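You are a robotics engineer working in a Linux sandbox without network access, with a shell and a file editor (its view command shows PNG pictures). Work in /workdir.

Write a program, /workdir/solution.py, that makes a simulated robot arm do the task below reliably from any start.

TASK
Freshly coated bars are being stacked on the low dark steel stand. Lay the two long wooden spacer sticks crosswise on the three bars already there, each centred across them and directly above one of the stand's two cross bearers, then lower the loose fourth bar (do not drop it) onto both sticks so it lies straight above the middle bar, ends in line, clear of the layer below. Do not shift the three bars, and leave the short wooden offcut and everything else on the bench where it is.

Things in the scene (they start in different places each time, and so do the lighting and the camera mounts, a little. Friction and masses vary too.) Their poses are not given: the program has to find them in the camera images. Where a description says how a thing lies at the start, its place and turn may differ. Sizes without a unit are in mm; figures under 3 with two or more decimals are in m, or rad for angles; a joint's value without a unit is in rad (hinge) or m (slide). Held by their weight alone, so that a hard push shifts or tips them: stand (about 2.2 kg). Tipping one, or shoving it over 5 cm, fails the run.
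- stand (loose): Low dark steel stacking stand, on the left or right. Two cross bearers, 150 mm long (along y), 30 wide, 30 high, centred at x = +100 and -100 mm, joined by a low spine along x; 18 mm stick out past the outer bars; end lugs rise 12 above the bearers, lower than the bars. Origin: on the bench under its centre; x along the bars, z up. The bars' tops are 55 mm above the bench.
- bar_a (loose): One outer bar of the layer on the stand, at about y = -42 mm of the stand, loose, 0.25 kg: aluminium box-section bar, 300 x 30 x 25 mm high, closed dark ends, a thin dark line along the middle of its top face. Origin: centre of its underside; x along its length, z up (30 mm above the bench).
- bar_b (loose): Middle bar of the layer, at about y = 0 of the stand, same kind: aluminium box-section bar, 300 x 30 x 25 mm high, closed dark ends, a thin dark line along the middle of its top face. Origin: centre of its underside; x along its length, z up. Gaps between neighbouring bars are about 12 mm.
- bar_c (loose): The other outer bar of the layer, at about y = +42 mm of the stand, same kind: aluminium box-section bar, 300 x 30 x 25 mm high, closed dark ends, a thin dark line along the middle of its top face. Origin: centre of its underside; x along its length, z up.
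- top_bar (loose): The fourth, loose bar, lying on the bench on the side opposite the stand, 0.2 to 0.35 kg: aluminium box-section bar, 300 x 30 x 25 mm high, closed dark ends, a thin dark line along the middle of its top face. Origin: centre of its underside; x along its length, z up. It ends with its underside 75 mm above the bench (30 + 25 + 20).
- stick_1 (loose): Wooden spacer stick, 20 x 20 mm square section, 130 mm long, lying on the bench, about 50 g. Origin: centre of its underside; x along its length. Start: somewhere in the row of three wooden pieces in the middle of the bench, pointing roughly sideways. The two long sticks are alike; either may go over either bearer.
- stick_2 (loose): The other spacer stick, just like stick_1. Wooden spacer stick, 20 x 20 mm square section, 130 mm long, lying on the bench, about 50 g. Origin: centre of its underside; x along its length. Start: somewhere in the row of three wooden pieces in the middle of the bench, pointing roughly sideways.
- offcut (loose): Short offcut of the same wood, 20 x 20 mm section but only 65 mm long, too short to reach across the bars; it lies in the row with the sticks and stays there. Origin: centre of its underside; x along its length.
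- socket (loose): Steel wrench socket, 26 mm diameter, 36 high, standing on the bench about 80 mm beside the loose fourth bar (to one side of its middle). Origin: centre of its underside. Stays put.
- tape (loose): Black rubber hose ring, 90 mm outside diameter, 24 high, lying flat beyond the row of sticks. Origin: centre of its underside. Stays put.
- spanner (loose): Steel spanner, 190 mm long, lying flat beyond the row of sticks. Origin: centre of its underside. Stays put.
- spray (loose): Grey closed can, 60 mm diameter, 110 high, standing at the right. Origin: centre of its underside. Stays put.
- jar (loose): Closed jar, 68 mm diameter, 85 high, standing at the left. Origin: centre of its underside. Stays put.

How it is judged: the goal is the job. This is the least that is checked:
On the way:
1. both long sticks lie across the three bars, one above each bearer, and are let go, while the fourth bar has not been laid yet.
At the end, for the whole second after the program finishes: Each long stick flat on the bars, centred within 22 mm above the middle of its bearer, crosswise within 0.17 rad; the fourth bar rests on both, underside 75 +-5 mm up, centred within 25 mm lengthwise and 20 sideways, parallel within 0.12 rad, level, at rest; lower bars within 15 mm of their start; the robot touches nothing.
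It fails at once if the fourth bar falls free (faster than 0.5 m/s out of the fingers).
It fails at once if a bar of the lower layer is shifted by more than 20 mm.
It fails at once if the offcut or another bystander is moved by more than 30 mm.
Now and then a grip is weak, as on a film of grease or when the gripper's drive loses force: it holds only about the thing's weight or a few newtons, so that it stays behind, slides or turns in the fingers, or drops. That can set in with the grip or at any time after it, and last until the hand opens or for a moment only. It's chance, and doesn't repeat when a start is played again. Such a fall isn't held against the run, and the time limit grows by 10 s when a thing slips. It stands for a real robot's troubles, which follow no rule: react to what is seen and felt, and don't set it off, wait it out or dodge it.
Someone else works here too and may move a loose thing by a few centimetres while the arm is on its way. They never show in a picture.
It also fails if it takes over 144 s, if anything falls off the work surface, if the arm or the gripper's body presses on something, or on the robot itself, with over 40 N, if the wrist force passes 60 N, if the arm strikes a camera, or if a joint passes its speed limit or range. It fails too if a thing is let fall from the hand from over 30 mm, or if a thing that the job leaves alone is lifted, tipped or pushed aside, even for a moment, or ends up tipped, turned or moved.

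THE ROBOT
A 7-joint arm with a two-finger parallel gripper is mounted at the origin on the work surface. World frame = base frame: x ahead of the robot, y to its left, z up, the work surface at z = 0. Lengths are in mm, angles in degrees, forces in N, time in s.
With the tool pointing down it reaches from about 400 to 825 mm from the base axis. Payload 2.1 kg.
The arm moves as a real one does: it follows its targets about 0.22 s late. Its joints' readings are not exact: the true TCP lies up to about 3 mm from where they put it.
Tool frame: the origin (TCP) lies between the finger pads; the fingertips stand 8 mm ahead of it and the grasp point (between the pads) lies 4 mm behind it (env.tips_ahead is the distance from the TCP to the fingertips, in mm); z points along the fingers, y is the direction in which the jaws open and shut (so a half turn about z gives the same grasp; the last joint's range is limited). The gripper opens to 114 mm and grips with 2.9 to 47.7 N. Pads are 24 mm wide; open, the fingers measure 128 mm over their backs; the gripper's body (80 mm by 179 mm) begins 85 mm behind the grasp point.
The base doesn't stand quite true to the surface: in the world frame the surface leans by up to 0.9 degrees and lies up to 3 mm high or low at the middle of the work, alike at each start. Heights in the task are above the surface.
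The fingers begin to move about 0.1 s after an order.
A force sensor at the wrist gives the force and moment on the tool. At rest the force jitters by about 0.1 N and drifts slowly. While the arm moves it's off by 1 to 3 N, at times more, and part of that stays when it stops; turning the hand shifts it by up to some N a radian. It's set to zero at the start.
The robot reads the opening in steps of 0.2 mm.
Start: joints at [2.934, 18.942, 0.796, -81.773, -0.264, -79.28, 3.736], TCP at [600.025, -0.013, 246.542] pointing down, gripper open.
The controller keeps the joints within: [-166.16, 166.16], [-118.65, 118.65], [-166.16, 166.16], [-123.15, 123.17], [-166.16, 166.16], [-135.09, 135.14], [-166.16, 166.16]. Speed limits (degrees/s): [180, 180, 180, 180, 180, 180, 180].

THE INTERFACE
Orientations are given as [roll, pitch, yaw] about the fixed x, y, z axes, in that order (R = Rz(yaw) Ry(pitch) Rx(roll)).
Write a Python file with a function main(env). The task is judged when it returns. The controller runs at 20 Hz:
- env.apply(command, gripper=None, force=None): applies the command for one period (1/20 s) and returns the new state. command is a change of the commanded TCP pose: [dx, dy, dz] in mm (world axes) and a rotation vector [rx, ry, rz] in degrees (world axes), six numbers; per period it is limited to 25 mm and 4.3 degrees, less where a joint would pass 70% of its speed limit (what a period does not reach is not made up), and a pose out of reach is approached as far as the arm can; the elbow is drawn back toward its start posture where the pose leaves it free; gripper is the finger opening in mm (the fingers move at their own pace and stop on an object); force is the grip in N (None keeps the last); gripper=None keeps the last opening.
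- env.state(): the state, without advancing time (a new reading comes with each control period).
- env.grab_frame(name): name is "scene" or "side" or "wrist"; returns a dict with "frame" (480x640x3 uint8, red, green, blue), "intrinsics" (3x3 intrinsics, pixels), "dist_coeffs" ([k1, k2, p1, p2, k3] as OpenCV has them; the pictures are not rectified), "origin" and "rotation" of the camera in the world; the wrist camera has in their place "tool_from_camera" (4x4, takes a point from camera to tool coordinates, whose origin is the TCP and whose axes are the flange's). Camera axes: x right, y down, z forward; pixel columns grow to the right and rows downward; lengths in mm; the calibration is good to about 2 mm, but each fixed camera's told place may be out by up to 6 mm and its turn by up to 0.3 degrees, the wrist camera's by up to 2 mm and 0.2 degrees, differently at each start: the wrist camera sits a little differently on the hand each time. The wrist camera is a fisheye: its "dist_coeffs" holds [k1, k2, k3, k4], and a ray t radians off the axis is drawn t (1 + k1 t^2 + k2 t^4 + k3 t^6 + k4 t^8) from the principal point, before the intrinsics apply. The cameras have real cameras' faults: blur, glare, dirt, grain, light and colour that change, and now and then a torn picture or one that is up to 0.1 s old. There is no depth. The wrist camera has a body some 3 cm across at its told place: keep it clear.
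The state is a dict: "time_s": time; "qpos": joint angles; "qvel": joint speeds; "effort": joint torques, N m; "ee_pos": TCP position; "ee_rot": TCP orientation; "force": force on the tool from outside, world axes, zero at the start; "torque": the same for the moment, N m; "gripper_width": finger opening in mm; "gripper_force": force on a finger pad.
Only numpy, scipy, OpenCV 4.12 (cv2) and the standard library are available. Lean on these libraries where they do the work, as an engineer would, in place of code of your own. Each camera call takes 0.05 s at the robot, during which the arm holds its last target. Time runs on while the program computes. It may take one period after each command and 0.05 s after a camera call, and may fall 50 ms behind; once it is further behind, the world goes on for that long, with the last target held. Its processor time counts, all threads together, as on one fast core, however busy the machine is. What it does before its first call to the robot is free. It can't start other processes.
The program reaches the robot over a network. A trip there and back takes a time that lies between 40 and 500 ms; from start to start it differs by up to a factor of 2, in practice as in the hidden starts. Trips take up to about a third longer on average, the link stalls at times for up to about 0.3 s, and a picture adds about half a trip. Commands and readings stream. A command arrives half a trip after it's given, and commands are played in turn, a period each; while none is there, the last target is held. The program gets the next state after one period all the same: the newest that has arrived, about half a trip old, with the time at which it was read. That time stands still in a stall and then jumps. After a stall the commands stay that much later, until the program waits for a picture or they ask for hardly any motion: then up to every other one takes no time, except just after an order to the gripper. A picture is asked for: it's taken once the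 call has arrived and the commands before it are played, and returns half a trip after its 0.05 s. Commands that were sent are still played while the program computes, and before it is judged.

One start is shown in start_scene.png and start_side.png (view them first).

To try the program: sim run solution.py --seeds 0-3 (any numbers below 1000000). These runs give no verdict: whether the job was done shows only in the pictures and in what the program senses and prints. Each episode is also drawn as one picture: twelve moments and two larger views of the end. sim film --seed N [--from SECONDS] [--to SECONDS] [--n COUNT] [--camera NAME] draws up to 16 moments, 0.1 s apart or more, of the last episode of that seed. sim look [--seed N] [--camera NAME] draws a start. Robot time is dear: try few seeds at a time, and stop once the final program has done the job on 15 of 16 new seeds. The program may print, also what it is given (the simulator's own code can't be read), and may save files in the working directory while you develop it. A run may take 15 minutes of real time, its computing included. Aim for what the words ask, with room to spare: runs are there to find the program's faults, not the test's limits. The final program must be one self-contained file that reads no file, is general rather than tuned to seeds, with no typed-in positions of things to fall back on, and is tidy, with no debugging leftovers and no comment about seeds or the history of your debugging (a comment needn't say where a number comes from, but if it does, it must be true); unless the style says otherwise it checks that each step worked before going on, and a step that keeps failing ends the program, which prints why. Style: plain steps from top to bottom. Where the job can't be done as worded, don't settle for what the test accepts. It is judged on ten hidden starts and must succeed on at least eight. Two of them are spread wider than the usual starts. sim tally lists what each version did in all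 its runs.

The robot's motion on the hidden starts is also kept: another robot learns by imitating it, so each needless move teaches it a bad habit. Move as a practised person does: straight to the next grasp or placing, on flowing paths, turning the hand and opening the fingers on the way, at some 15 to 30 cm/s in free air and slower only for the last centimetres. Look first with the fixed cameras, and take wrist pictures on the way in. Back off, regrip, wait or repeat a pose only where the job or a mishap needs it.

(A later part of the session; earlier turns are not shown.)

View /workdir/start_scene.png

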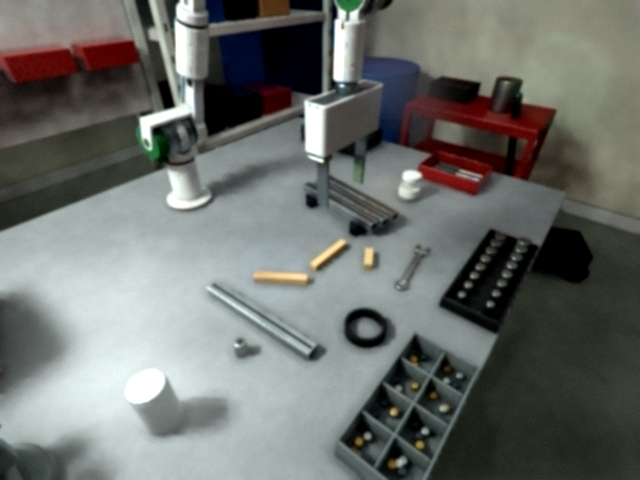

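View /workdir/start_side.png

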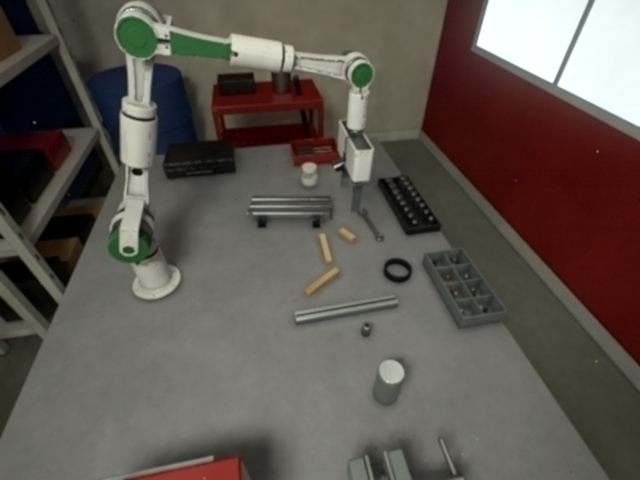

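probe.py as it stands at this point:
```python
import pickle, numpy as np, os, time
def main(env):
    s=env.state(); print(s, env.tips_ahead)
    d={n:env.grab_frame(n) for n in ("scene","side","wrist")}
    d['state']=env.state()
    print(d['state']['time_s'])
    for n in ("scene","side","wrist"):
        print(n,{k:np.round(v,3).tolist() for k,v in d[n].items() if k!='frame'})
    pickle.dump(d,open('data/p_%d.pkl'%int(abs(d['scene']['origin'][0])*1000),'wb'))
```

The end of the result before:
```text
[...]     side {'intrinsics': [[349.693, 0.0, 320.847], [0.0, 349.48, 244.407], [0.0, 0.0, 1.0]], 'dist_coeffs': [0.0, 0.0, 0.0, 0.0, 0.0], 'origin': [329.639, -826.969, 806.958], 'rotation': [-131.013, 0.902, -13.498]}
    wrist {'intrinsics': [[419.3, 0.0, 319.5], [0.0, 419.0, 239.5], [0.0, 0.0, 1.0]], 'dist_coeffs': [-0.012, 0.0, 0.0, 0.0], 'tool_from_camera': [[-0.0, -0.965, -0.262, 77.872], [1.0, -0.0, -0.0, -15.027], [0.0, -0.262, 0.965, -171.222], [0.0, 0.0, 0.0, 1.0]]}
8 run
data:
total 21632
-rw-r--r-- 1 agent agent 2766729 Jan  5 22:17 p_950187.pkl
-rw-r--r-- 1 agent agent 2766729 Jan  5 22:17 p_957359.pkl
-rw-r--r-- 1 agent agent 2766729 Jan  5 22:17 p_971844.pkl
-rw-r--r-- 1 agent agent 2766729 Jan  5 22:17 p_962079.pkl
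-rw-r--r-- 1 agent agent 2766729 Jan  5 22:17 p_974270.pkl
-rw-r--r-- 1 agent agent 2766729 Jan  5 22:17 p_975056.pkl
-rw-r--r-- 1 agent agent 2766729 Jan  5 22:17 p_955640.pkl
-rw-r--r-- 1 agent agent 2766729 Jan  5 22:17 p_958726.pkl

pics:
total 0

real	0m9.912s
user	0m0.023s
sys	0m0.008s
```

```bash
cd /workdir; i=0; for n in 955640 958726 975056 974270 971844 962079 957359 950187; do mv data/p_$n.pkl data/s$i.pkl; i=$((i+1)); done
cat > m.py <<'E'
import pickle,cv2,numpy as np
D=[pickle.load(open(f'data/s{i}.pkl','rb')) for i in range(8)]
for k in (0,4):
    cv2.imwrite(f'pics/m{k}.png',np.vstack([np.hstack([d[n]['frame'] for n in('scene','side','wrist')]) for d in D[k:k+4]])[...,::-1])
E
python3 m.py; ls . pics data
```

View /workdir/pics/m0.png

View /workdir/pics/m4.png

```text
.:
data
m.py
pics
probe.py
start_scene.png
start_side.png

data:
s0.pkl
s1.pkl
s2.pkl
s3.pkl
s4.pkl
s5.pkl
s6.pkl
s7.pkl

pics:
m0.png
m4.png
```

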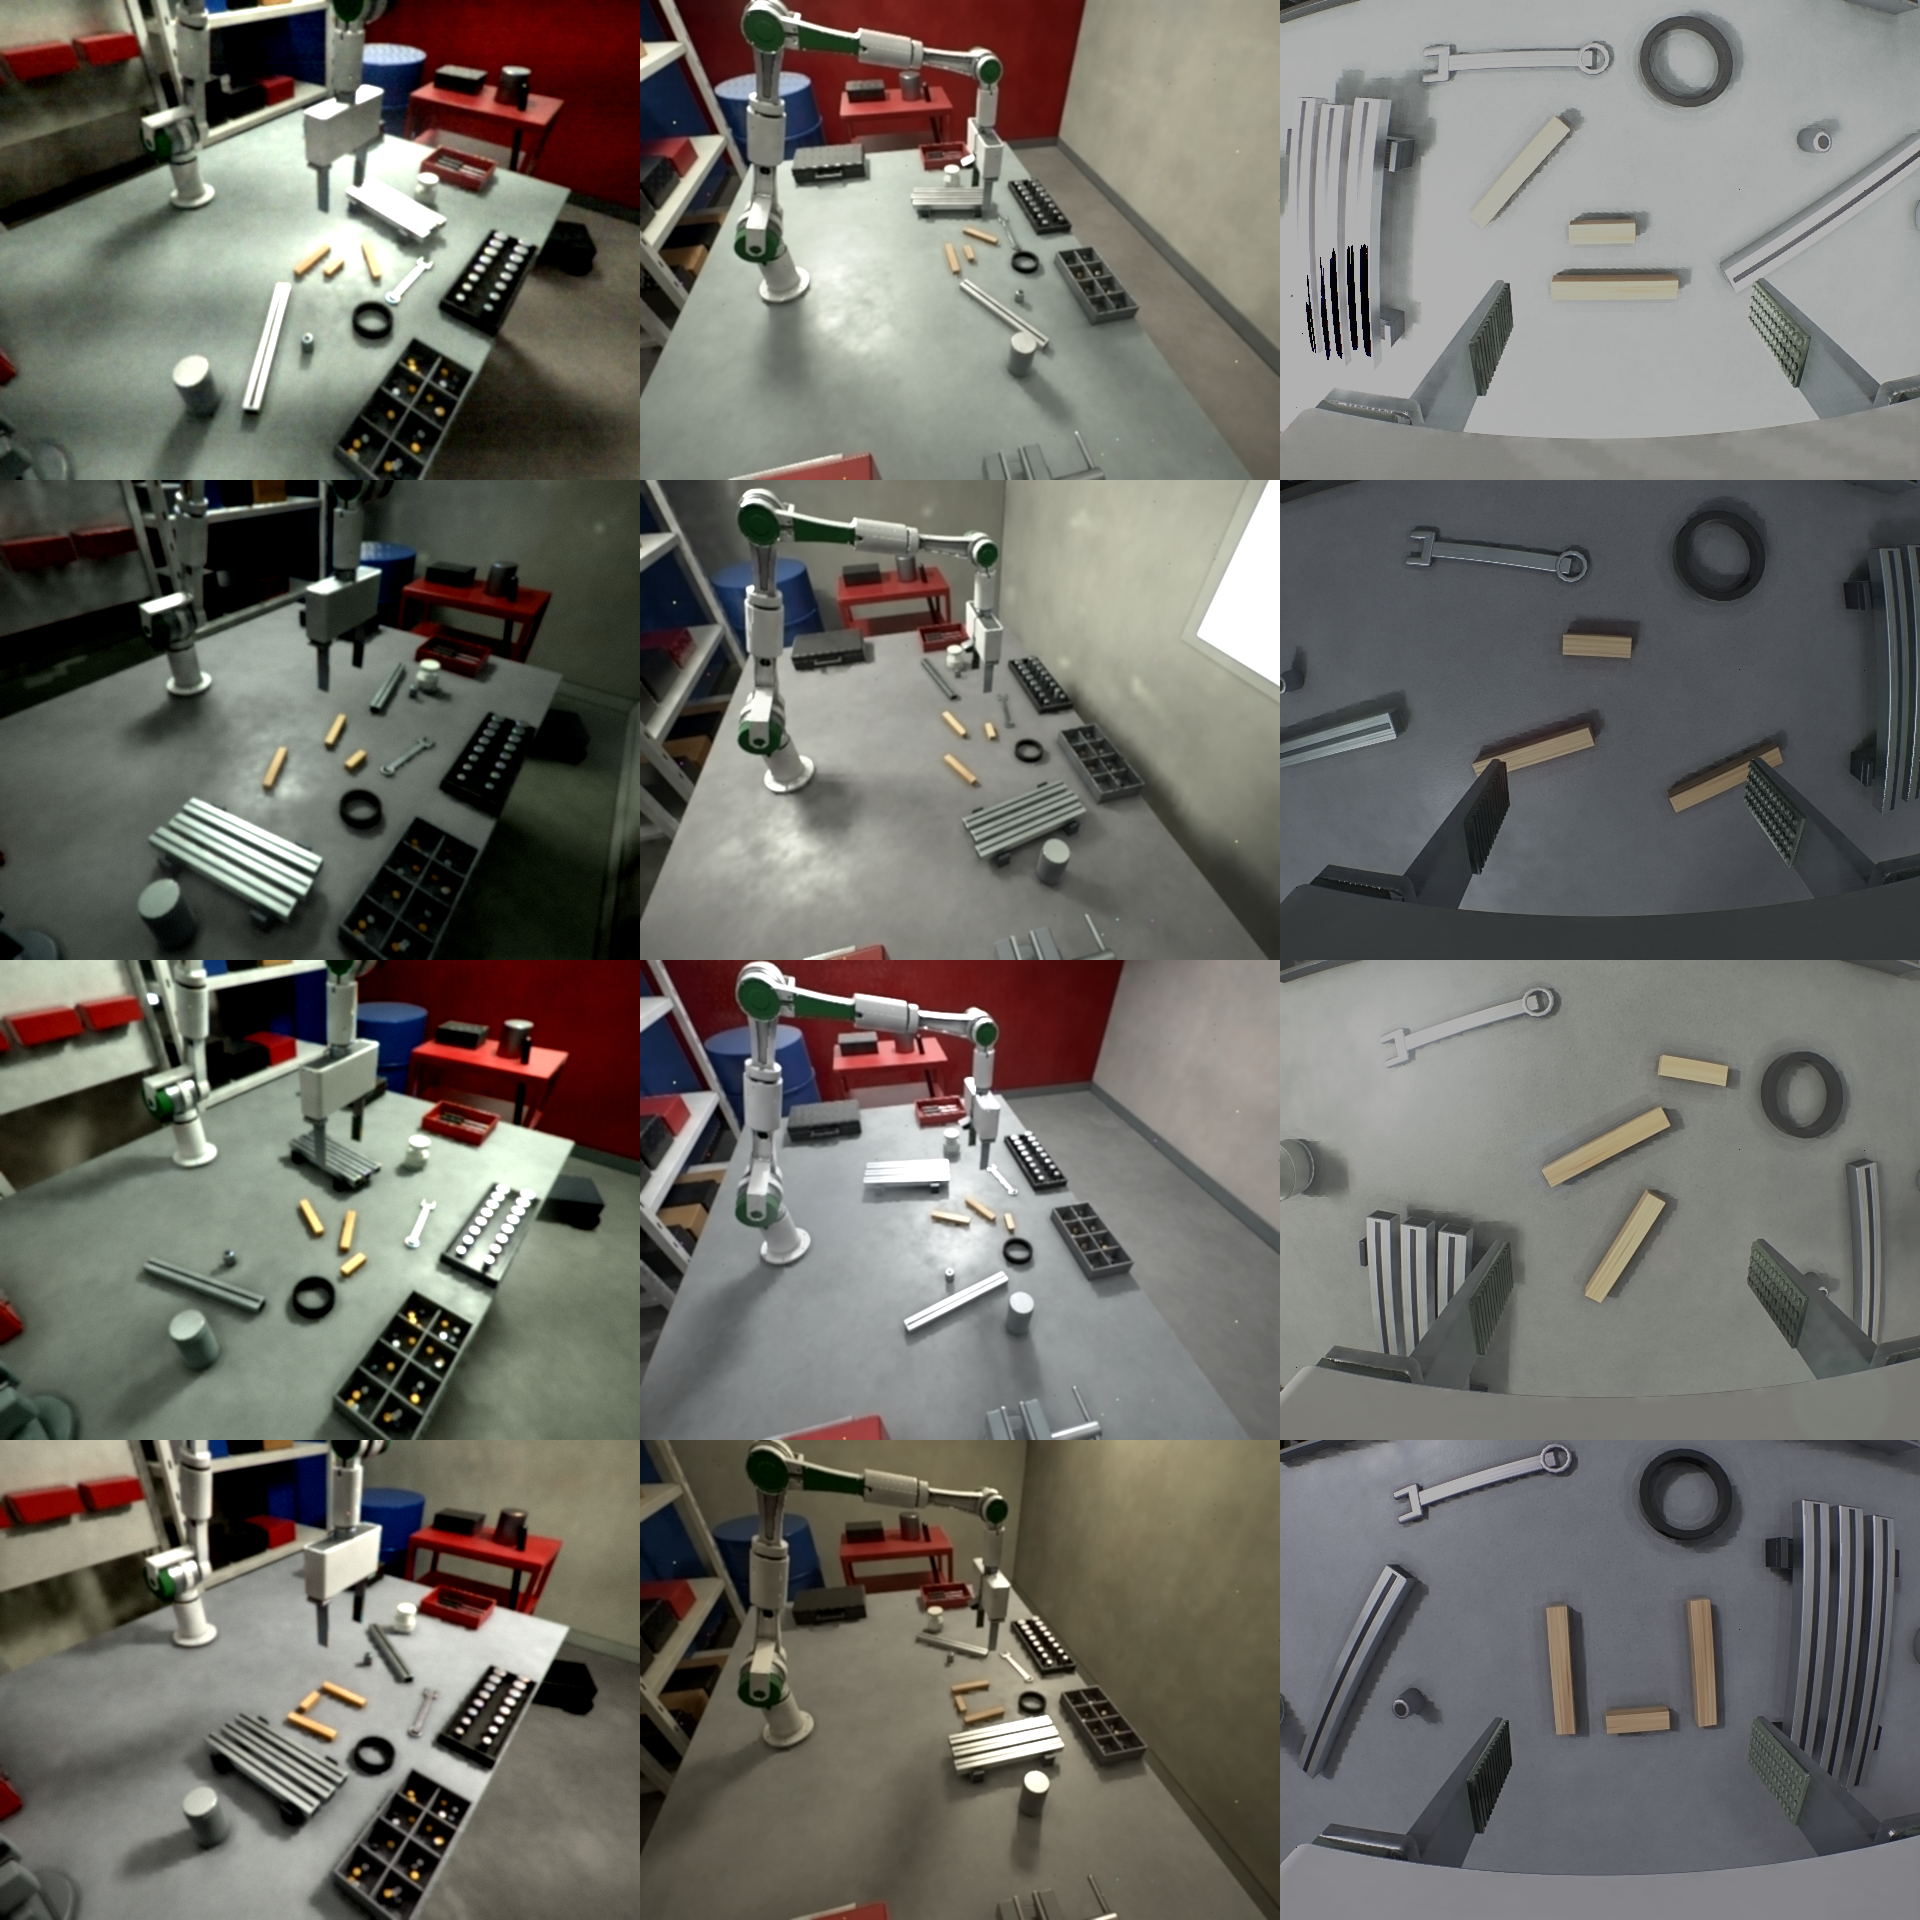

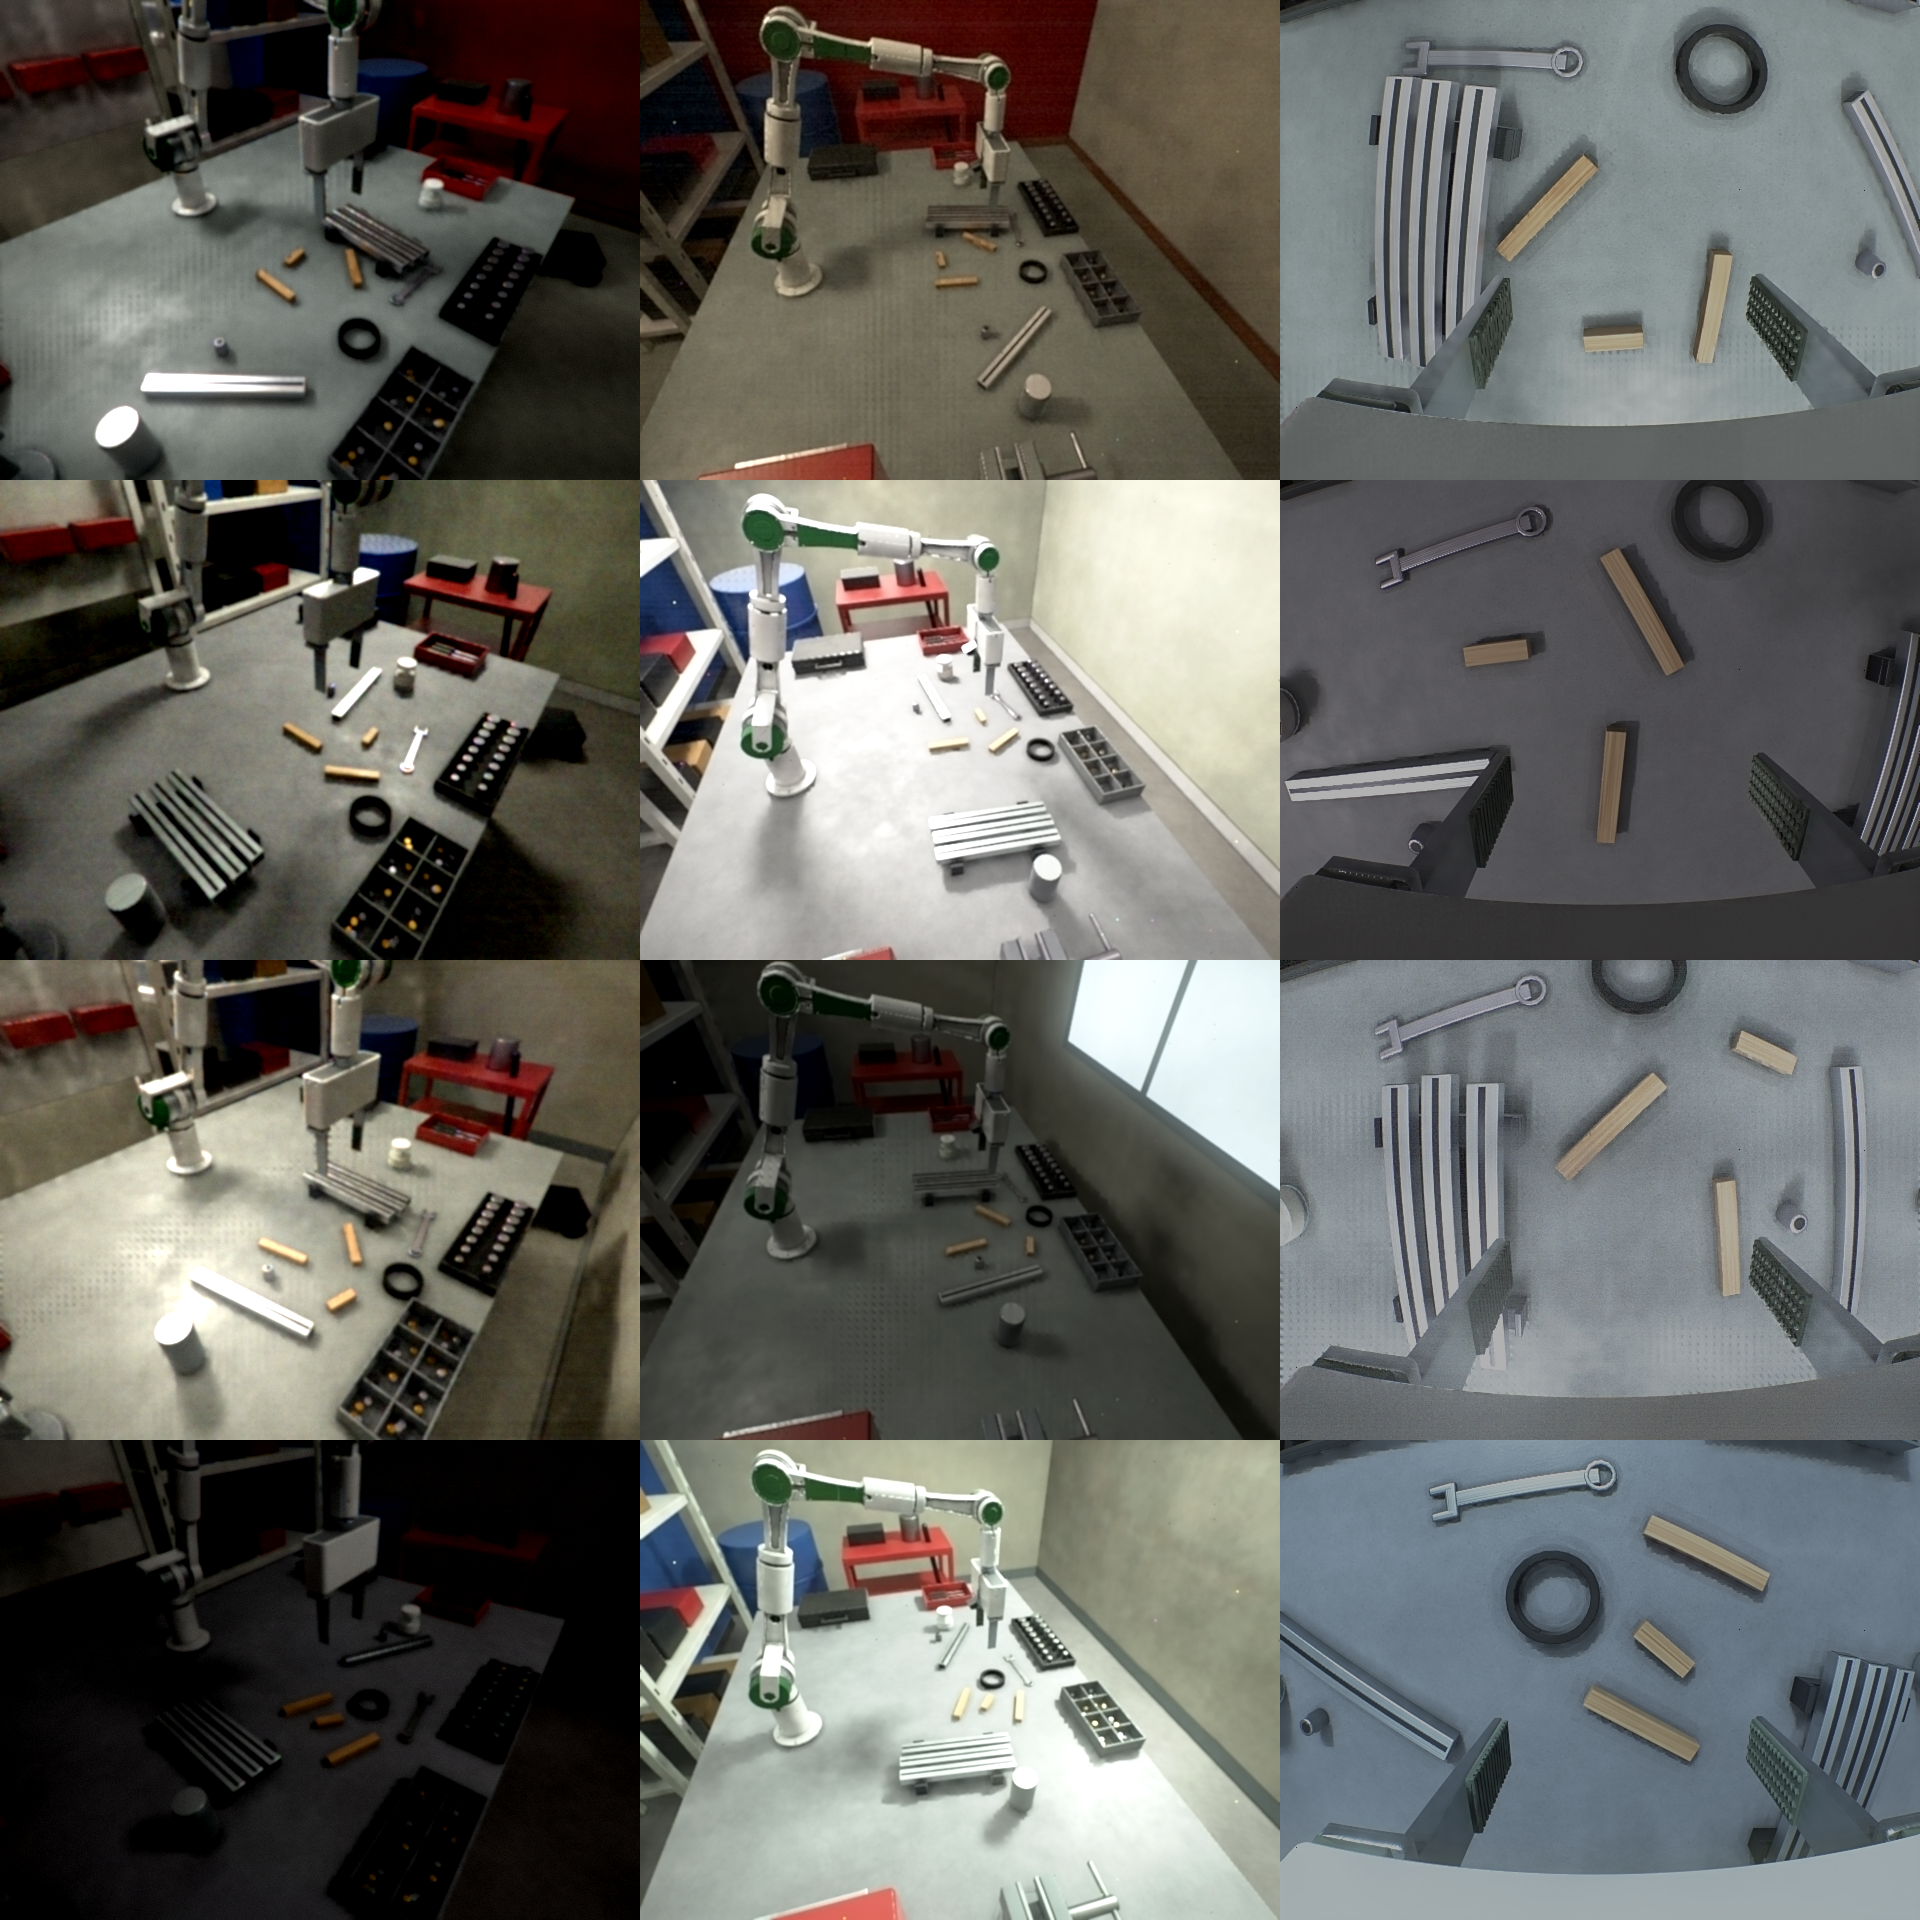

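```bash
cd /workdir; cat > o.py <<'E'
import pickle,cv2,numpy as np
from scipy.spatial.transform import Rotation as Rot
def proj(f,s,P):
    K=f['intrinsics']
    if 'origin' in f:
        R=Rot.from_euler('xyz',f['rotation'],degrees=True).as_matrix();o=f['origin']
        c=(P-o)@R; return c[...,:2]/c[...,2:]*[K[0,0],K[1,1]]+K[:2,2]
    Rt=Rot.from_euler('xyz',s['ee_rot'],degrees=True).as_matrix();T=f['tool_from_camera']
    R=Rt@T[:3,:3];o=s['ee_pos']+Rt@T[:3,3];c=(P-o)@R
    r=np.hypot(c[...,0],c[...,1]);t=np.arctan2(r,c[...,2]);t=t*(1+f['dist_coeffs'][0]*t*t)
    return c[...,:2]*(t/r)[...,None]*[K[0,0],K[1,1]]+K[:2,2]
X,Y=np.meshgrid(np.arange(950,250,-1.6),np.arange(520,-520,-1.6),indexing='ij')
P=np.dstack([X,Y,X*0+22])
for k in(0,4):
  rows=[]
  for i in range(k,k+4):
    d=pickle.load(open(f'data/s{i}.pkl','rb'));r=[]
    for n in('scene','side','wrist'):
        im=cv2.remap(d[n]['frame'],proj(d[n],d['state'],P).astype('f4'),None,cv2.INTER_CUBIC)
        im=np.clip(im*(130/np.median(im[150:300,200:450])),0,255).astype('u1')
        for x in range(300,950,100):
            for y in range(-500,501,100): cv2.circle(im,(int((520-y)/1.6),int((950-x)/1.6)),1,(255,0,0),-1)
        r.append(im)
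    rows.append(np.hstack(r))
  cv2.imwrite(f'pics/o{k}.png',np.vstack(rows)[...,::-1])
E
python3 o.py
```

View /workdir/pics/o0.png

View /workdir/pics/o4.png

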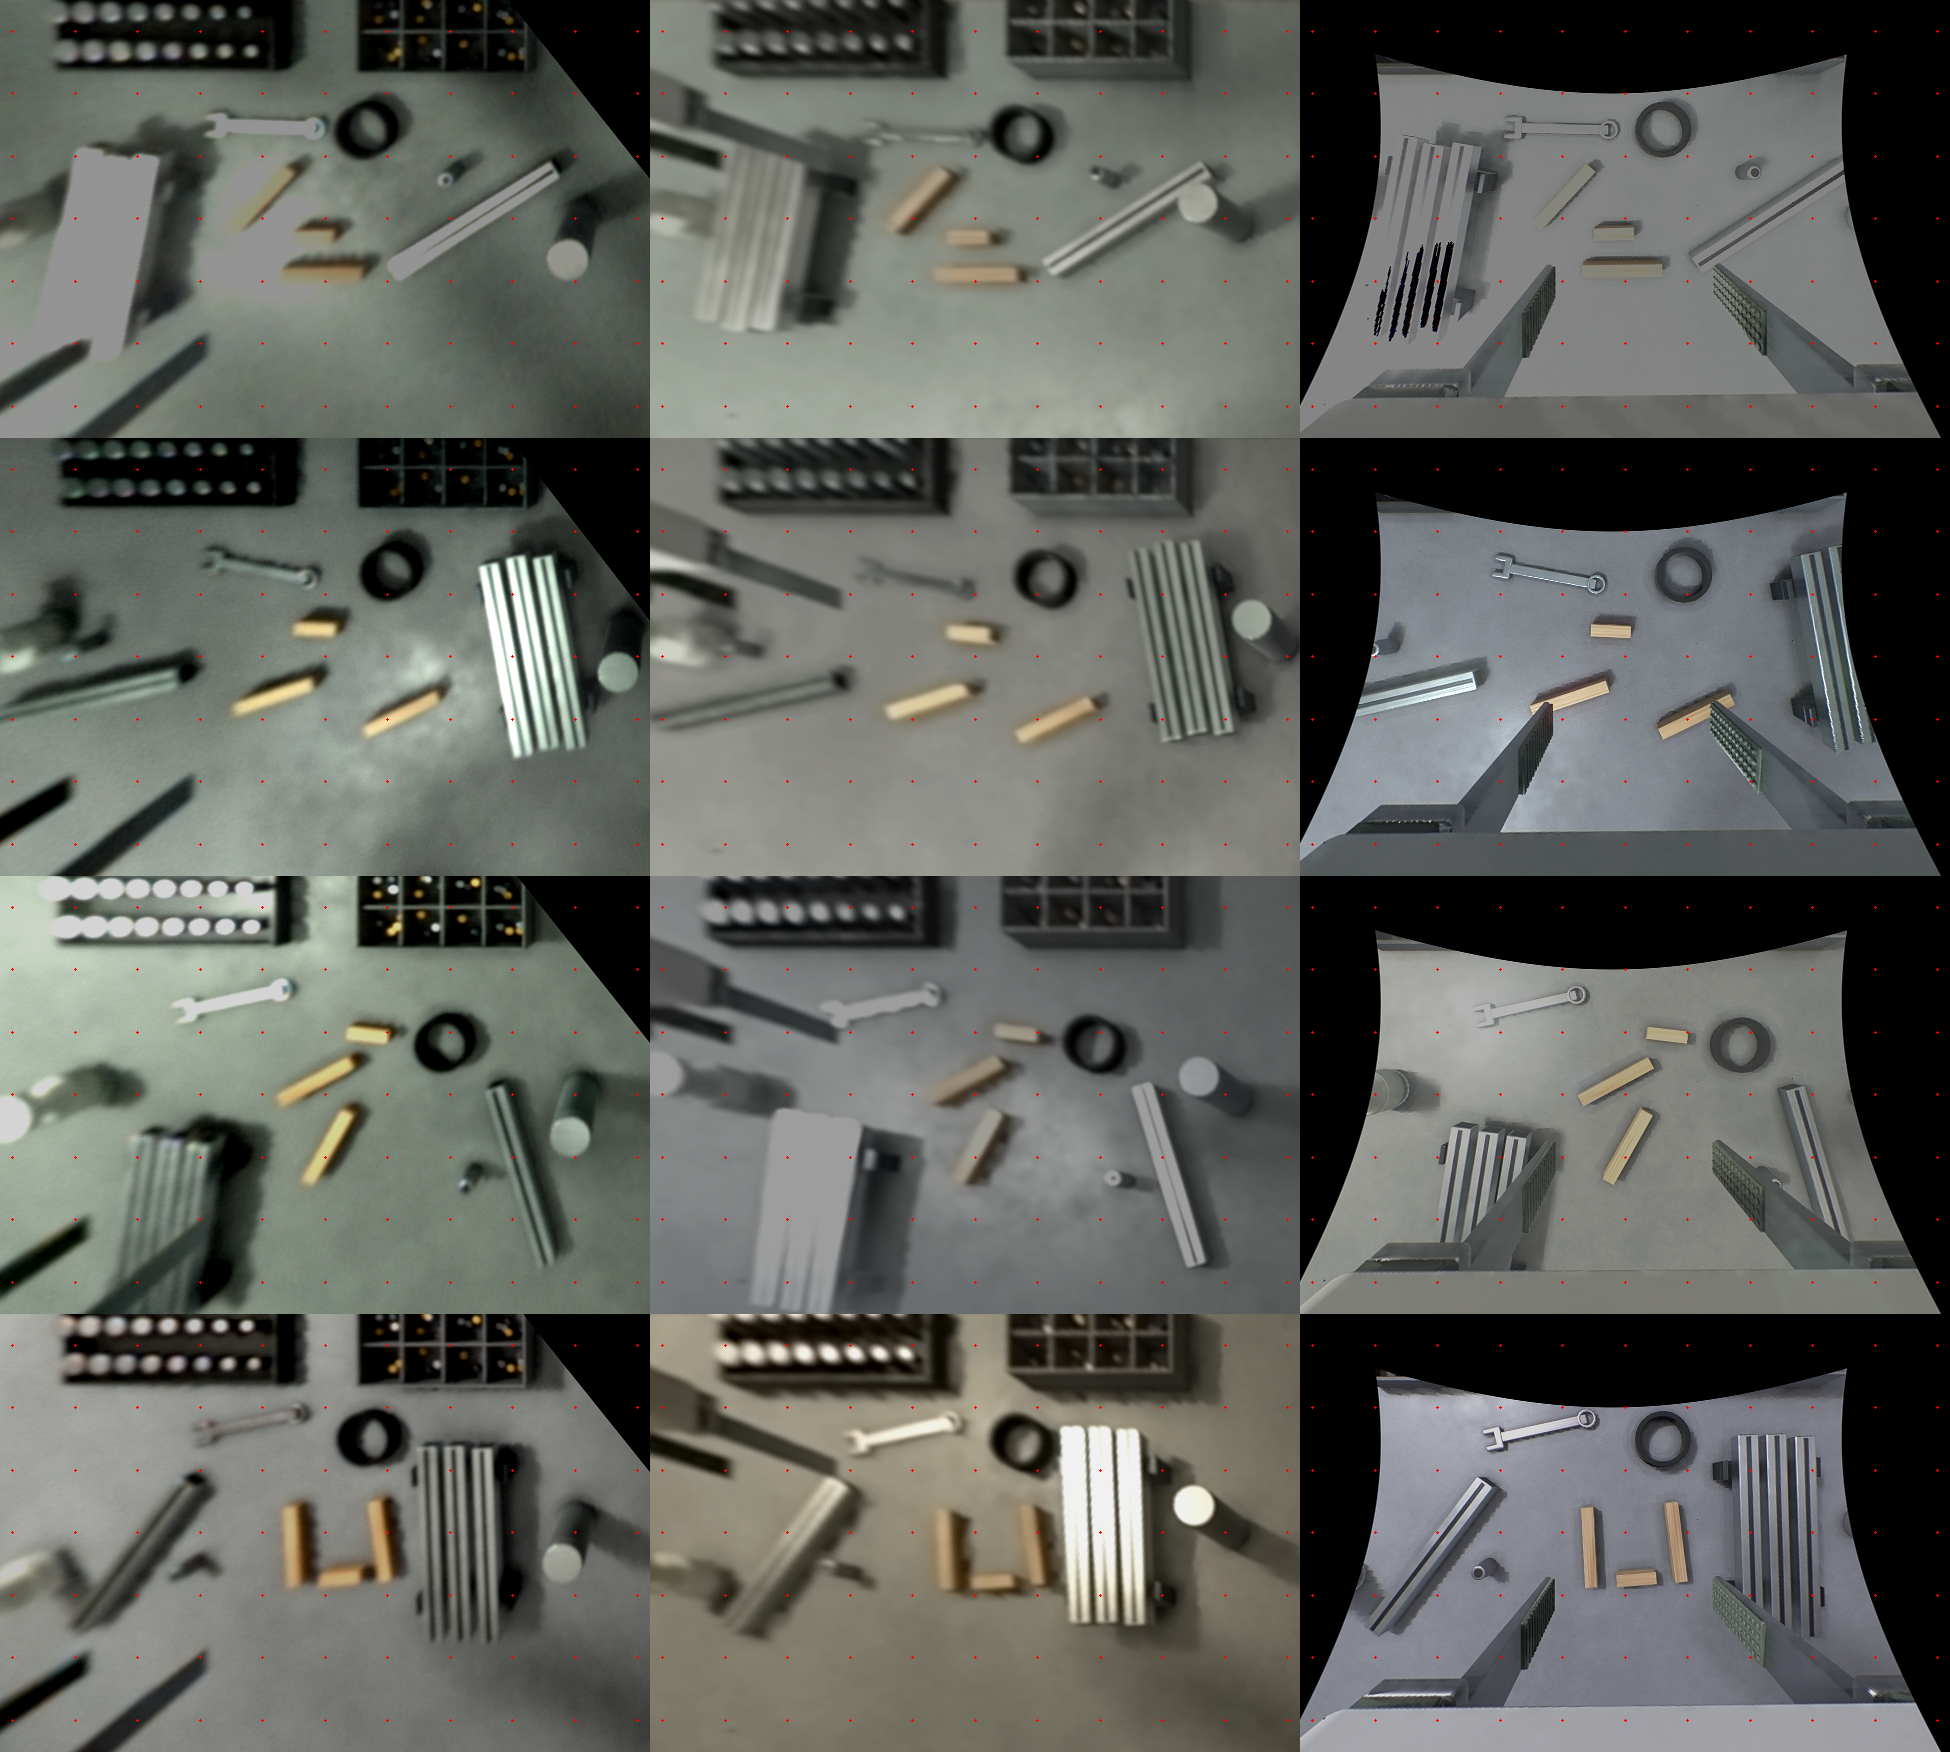

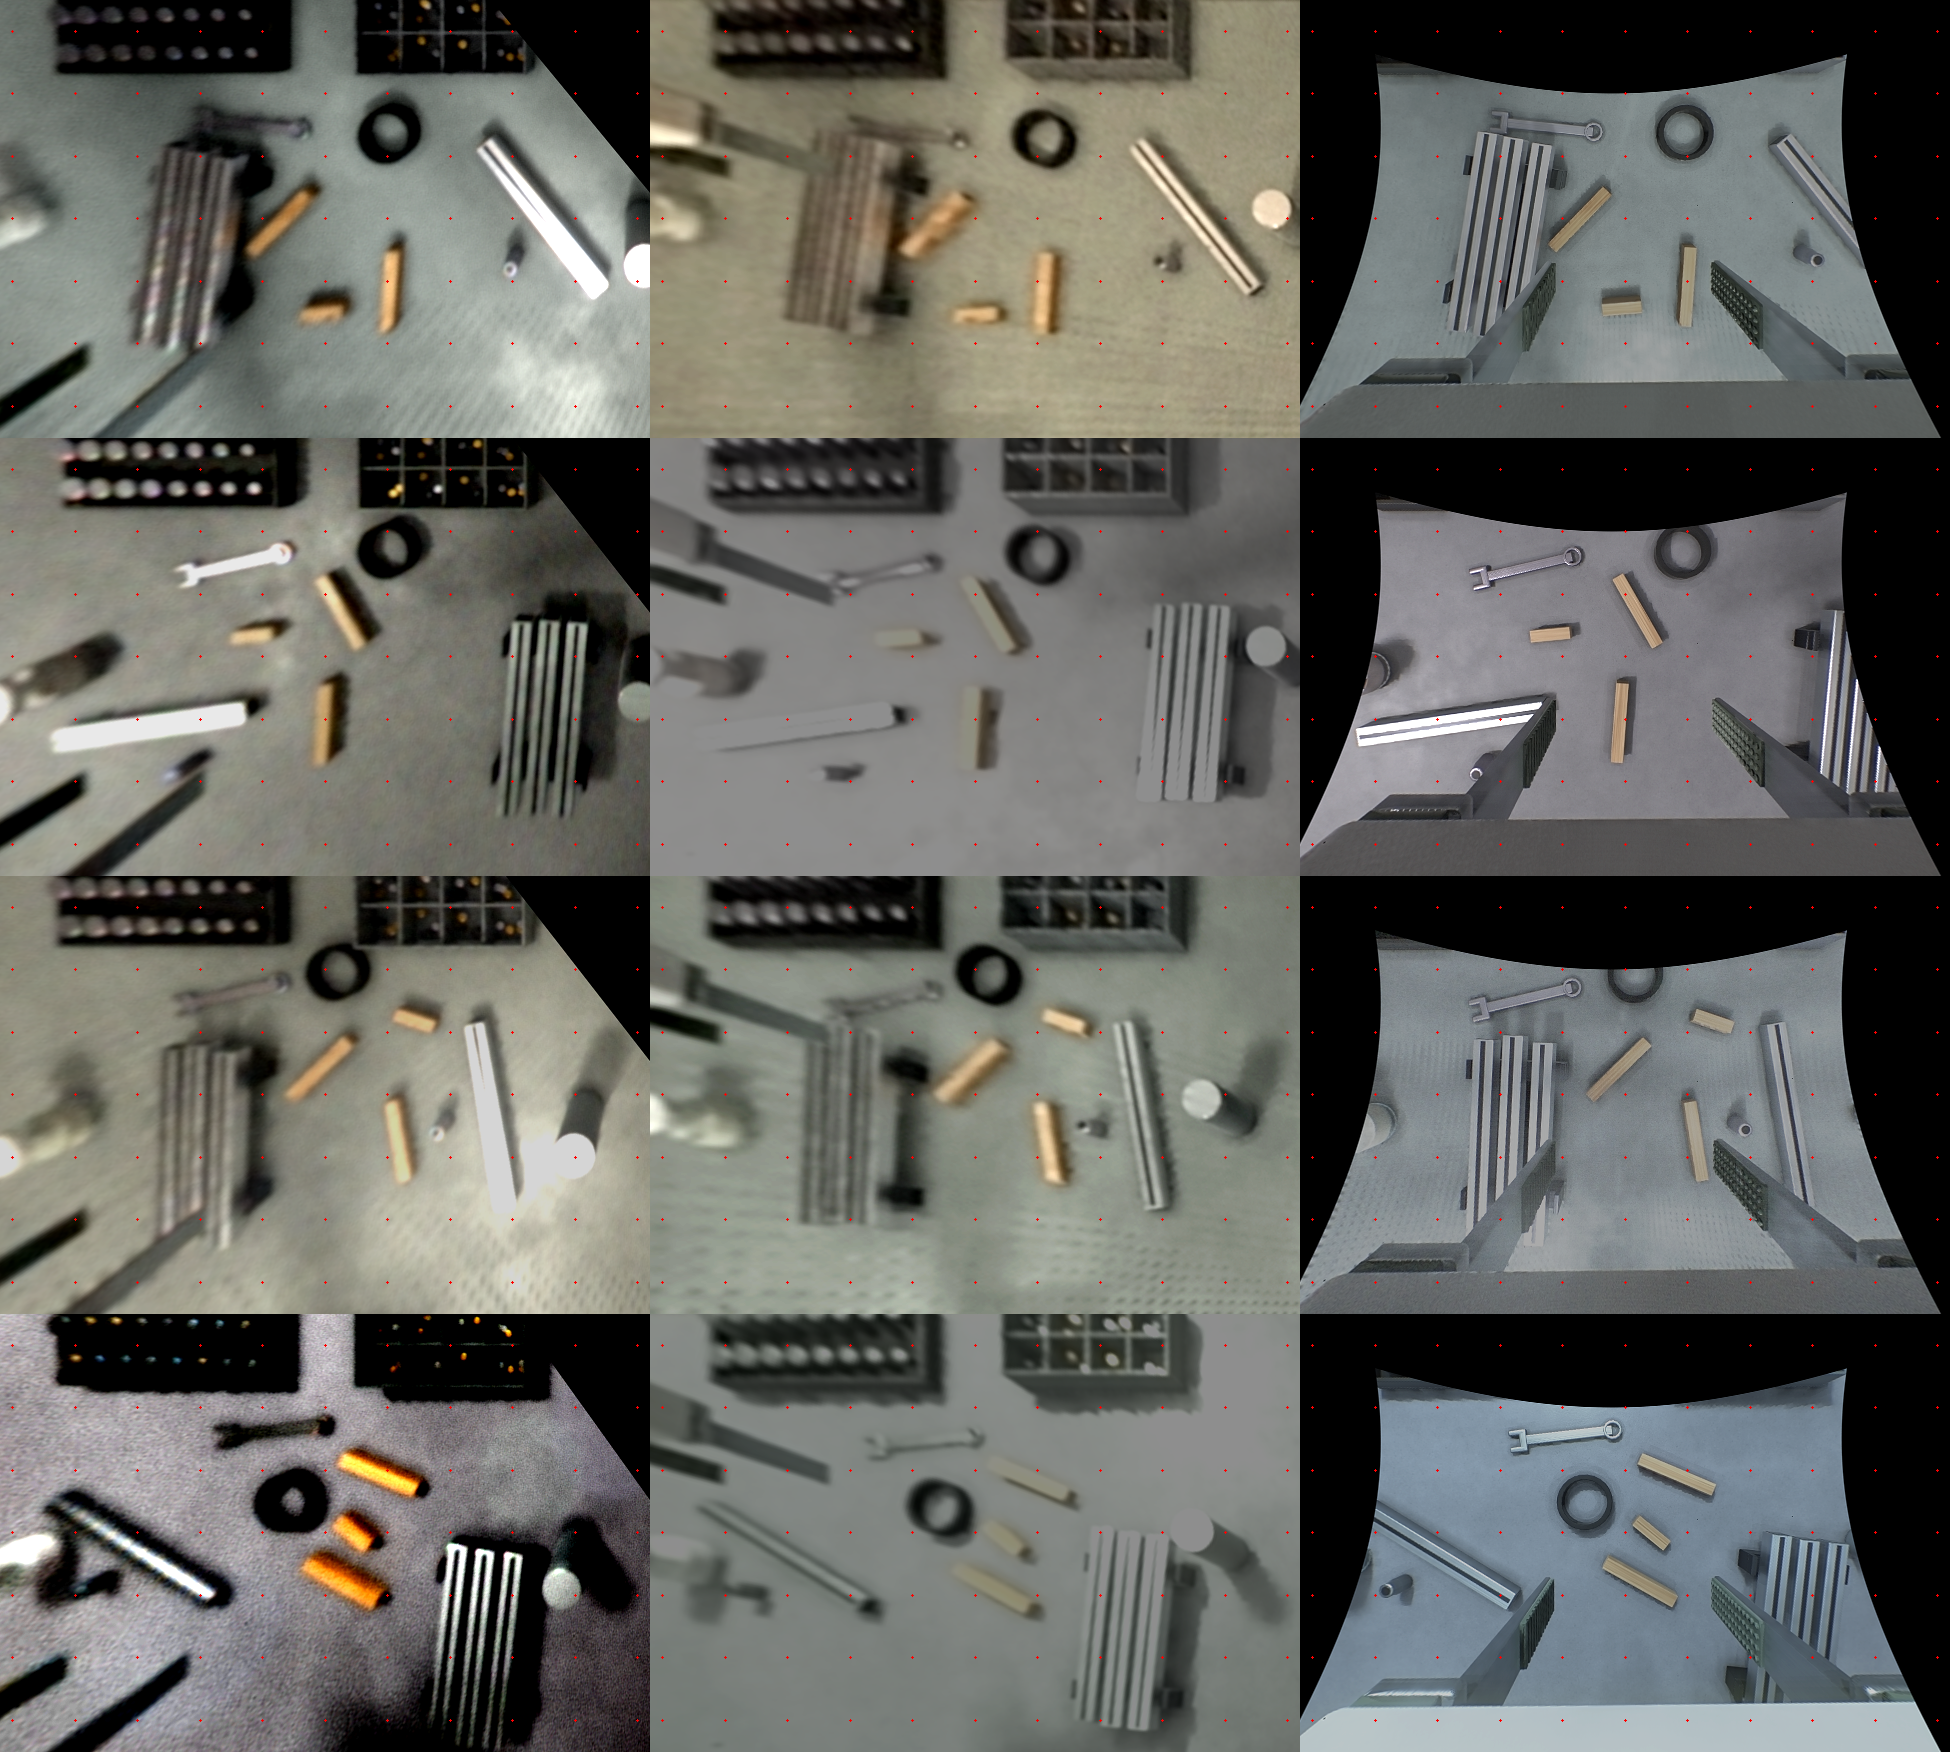

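```bash
cd /workdir; cat > touch.py <<'E'
import pickle, numpy as np
def main(env):
    log=[]; cmd=env.state()['ee_pos'].copy()
    def step(p,g=None):
        nonlocal cmd
        s=env.apply(np.r_[p-cmd,0,0,0],gripper=g); cmd=np.array(p,float); log.append((cmd.copy(),s)); return s
    def go(p,g=None):
        a=cmd.copy();p=np.array(p,float);n=int(max(.6,np.linalg.norm(p-a)/200)*20)
        for i in range(1,n+1):
            t=i/n; step(a+(p-a)*(10*t**3-15*t**4+6*t**5),g)
    o=env.grab_frame('scene')['origin'][0]
    pts=[(450,-150),(700,-200),(740,280),(590,130)] if abs(o-962.08)<.1 else [(430,-380),(450,-150),(430,300),(740,280),(760,-370)]
    for x,y in pts:
        go([x,y,150],0); go([x,y,19])
        for i in range(20): s=step(cmd)
        f0=s['force'][2]; print('err',s['ee_pos']-cmd,s['ee_rot'],s['force'])
        k=len(log)
        while s['force'][2]-f0<3 and cmd[2]>-3: s=step(cmd-[0,0,.2])
        for i in range(12): s=step(cmd+[0,0,.2])
        print(x,y,' '.join('%.1f/%.1f/%.1f'%(c[2],s['ee_pos'][2],s['force'][2]-f0) for c,s in log[-20:]))
        go([x,y,150])
    pickle.dump(log,open('data/touch%d.pkl'%o,'wb'))
E
sim run touch.py --seeds 5; sim run touch.py --seeds 3
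cat > probe.py <<'E'
import pickle
def main(env):
    d={n:env.grab_frame(n) for n in ("scene","side","wrist")}
    d['state']=env.state()
    k=int(d['scene']['origin'][0]*1000); print('KEY',k)
    pickle.dump(d,open('data/p_%d.pkl'%k,'wb'))
E
sim run probe.py --seeds 8-31 | awk '/^seed/{s=$2+0} /KEY/{print "mv data/p_"$2".pkl data/s"s".pkl"}' | sh; ls data . pics
```

```text
seed 5: ran (42.11 s)
  peaks (forces smoothed over 0.04 s; joint_speed as a share of its limit): {'wrist_N': 15.41, 'joint_speed': 0.32}
  printed:
    err [ 1.35184438 -4.09065702  6.03090455] [ 1.79964392e+02 -1.53443688e-01  5.54044819e-02] [-0.07052142 -0.24497633  0.38872555]
    450 -150 -1.8/5.8/-0.5 -2.0/5.6/-0.6 -2.2/5.4/-0.5 -2.4/5.2/-0.3 -2.6/5.1/-0.5 -2.8/4.9/-0.3 -3.0/4.7/-0.4 -3.2/4.6/-0.4 -3.0/4.4/-0.4 -2.8/4.2/-0.3 -2.6/4.1/-0.5 -2.4/4.0/-0.4 -2.2/3.9/0.8 -2.0/3.9/2.4 -1.8/3.9/5.7 -1.6/3.9/6.2 -1.4/3.9/6.2 -1.2/3.8/9.1 -1.0/3.8/9.2 -0.8/3.8/9.7
    err [ 1.29780107 -4.43012152  6.40602285] [ 1.79967583e+02 -1.18931736e-01 -1.98510162e-03] [ 0.00195615 -0.02835467 -0.3628339 ]
    700 -200 -1.8/6.0/0.2 -2.0/5.8/0.4 -2.2/5.7/0.3 -2.4/5.7/0.3 -2.6/5.5/0.2 -2.8/5.3/0.1 -3.0/5.2/1.6 -3.2/5.1/2.0 -3.0/5.1/2.4 -2.8/5.1/3.1 -2.6/5.1/3.7 -2.4/5.1/4.5 -2.2/5.1/5.4 -2.0/5.1/6.0 -1.8/5.0/6.5 -1.6/5.0/7.1 -1.4/5.0/7.5 -1.2/5.0/8.0 -1.0/5.0/8.4 -0.8/5.0/9.1
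    err [ 1.14590508 -4.02165441  6.20963213] [-1.79964535e+02 -9.67863439e-02 -3.75719020e-02] [-0.14505066 -0.42906874 -0.2208316 ]
    740 280 0.0/7.7/0.3 -0.2/7.5/0.3 -0.4/7.4/0.7 -0.6/7.4/1.2 -0.8/7.4/1.5 -1.0/7.4/1.6 -1.2/7.4/2.4 -1.4/7.4/3.3 -1.2/7.3/4.2 -1.0/7.3/4.1 -0.8/7.3/4.4 -0.6/7.3/5.1 -0.4/7.3/5.9 -0.2/7.3/7.0 0.0/7.3/7.2 0.2/7.3/7.9 0.4/7.3/8.4 0.6/7.3/8.6 0.8/7.3/8.7 1.0/7.2/9.4
    err [ 1.4311966  -4.37691852  6.38705449] [-1.79954540e+02 -1.66055000e-01  3.17928989e-03] [ 0.49287198 -0.35102892 -0.31148177]
    590 130 -1.8/6.4/0.2 -2.0/6.3/0.2 -2.2/6.1/0.2 -2.4/5.9/1.1 -2.6/5.9/1.0 -2.8/5.9/2.1 -3.0/5.9/2.7 -3.2/5.9/4.2 -3.0/5.9/4.9 -2.8/5.8/6.0 -2.6/5.8/7.0 -2.4/5.8/7.4 -2.2/5.8/8.1 -2.0/5.8/8.6 -1.8/5.8/9.6 -1.6/5.8/10.2 -1.4/5.8/10.8 -1.2/5.8/11.4 -1.0/5.8/12.0 -0.8/5.7/12.8
seed 5 drawn, picture: /workdir/pics/film_9_5.png
1 run
seed 3: ran (54.51 s)
  peaks (forces smoothed over 0.04 s; joint_speed as a share of its limit): {'wrist_N': 13.7, 'joint_speed': 0.32}; upsets: ['stick_1 was moved 25 mm at 1.5 s']
  printed:
    err [ 0.95437234 -4.3631606   5.25074712] [ 1.79966511e+02 -5.75183624e-02  2.65978527e-02] [-0.05313806  0.00940201 -0.16796041]
    430 -380 -1.8/5.6/-0.2 -2.0/5.4/-0.1 -2.2/5.1/-0.1 -2.4/4.9/-0.2 -2.6/4.7/0.1 -2.8/4.5/-0.1 -3.0/4.3/-0.0 -3.2/4.1/-0.0 -3.0/3.9/0.1 -2.8/3.8/-0.1 -2.6/3.6/-0.1 -2.4/3.5/-0.2 -2.2/3.4/-0.0 -2.0/3.2/0.2 -1.8/2.6/-0.1 -1.6/2.6/0.7 -1.4/2.6/1.4 -1.2/2.6/2.0 -1.0/2.6/2.1 -0.8/2.5/3.0
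    err [ 0.61854732 -4.23377935  5.16708115] [ 1.79980987e+02 -4.64676724e-02 -1.38920574e-02] [-0.09929119 -0.05582464 -0.32830203]
    450 -150 -1.8/5.9/0.0 -2.0/5.7/-0.0 -2.2/5.5/0.1 -2.4/5.3/-0.1 -2.6/5.1/0.1 -2.8/5.0/0.2 -3.0/4.8/0.2 -3.2/4.6/-0.0 -3.0/4.5/0.3 -2.8/4.3/0.0 -2.6/3.9/0.9 -2.4/3.9/2.1 -2.2/3.9/3.1 -2.0/3.9/3.9 -1.8/3.9/5.9 -1.6/3.8/7.1 -1.4/3.8/8.4 -1.2/3.8/9.6 -1.0/3.8/10.3 -0.8/3.8/10.3
    err [ 1.11002504 -4.01933237  5.51441284] [-1.79962861e+02 -7.16014455e-02 -2.92072513e-02] [ 0.17966528 -0.24682551 -0.252881  ]
    430 300 -1.4/6.4/0.2 -1.6/6.3/0.1 -1.8/6.1/-0.0 -2.0/5.7/0.3 -2.2/5.6/0.9 -2.4/5.6/1.3 -2.6/5.6/2.1 -2.8/5.6/3.5 -2.6/5.5/6.4 -2.4/5.5/6.3 -2.2/5.5/6.9 -2.0/5.5/7.5 -1.8/5.5/8.1 -1.6/5.5/8.8 -1.4/5.5/9.4 -1.2/5.5/10.2 -1.0/5.5/11.0 -0.8/5.4/11.9 -0.6/5.4/12.3 -0.4/5.4/13.2
    err [ 1.19277808 -4.49193993  5.88361346] [-1.79992026e+02 -1.06082158e-01 -1.47467995e-02] [ 0.07906829 -0.00325487 -0.43548407]
    740 280 0.4/7.7/0.4 0.2/7.5/0.3 0.0/7.4/1.0 -0.2/7.4/1.2 -0.4/7.4/1.8 -0.6/7.4/2.1 -0.8/7.4/2.7 -1.0/7.4/3.2 -0.8/7.4/3.6 -0.6/7.3/4.5 -0.4/7.3/5.2 -0.2/7.3/6.0 0.0/7.3/6.6 0.2/7.3/6.9 0.4/7.3/7.3 0.6/7.3/7.6 0.8/7.3/7.9 1.0/7.3/8.0 1.2/7.2/9.1 1.4/7.3/9.4
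    err [ 0.81797912 -4.39324088  5.66882864] [ 1.79967392e+02 -7.33969934e-02  4.11049635e-04] [ 0.15155484  0.0231998  -0.06217136]
    760 -370 -1.8/5.4/-0.0 -2.0/5.2/0.1 -2.2/5.1/-0.0 -2.4/4.9/0.1 -2.6/4.7/0.6 -2.8/4.8/0.1 -3.0/4.7/0.5 -3.2/4.7/1.3 -3.0/4.7/2.2 -2.8/4.7/2.4 -2.6/4.7/2.9 -2.4/4.6/3.4 -2.2/4.6/4.1 -2.0/4.6/5.0 -1.8/4.6/5.6 -1.6/4.6/6.0 -1.4/4.6/6.6 -1.2/4.6/6.8 -1.0/4.6/6.8 -0.8/4.6/6.9
seed 3 drawn, picture: /workdir/pics/film_10_3.png
1 run
.:
data
m.py
o.py
pics
probe.py
start_scene.png
start_side.png
touch.py

data:
s0.pkl
s1.pkl
s10.pkl
s11.pkl
s12.pkl
s13.pkl
s14.pkl
s15.pkl
s16.pkl
s17.pkl
s18.pkl
s19.pkl
s2.pkl
s20.pkl
s21.pkl
s22.pkl
s23.pkl
s24.pkl
s25.pkl
s26.pkl
s27.pkl
s28.pkl
s29.pkl
s3.pkl
s30.pkl
s31.pkl
s4.pkl
s5.pkl
s6.pkl
s7.pkl
s8.pkl
s9.pkl
touch962.pkl
touch974.pkl

pics:
film_10_3.png
film_9_5.png
m0.png
m4.png
o0.png
o4.png
```

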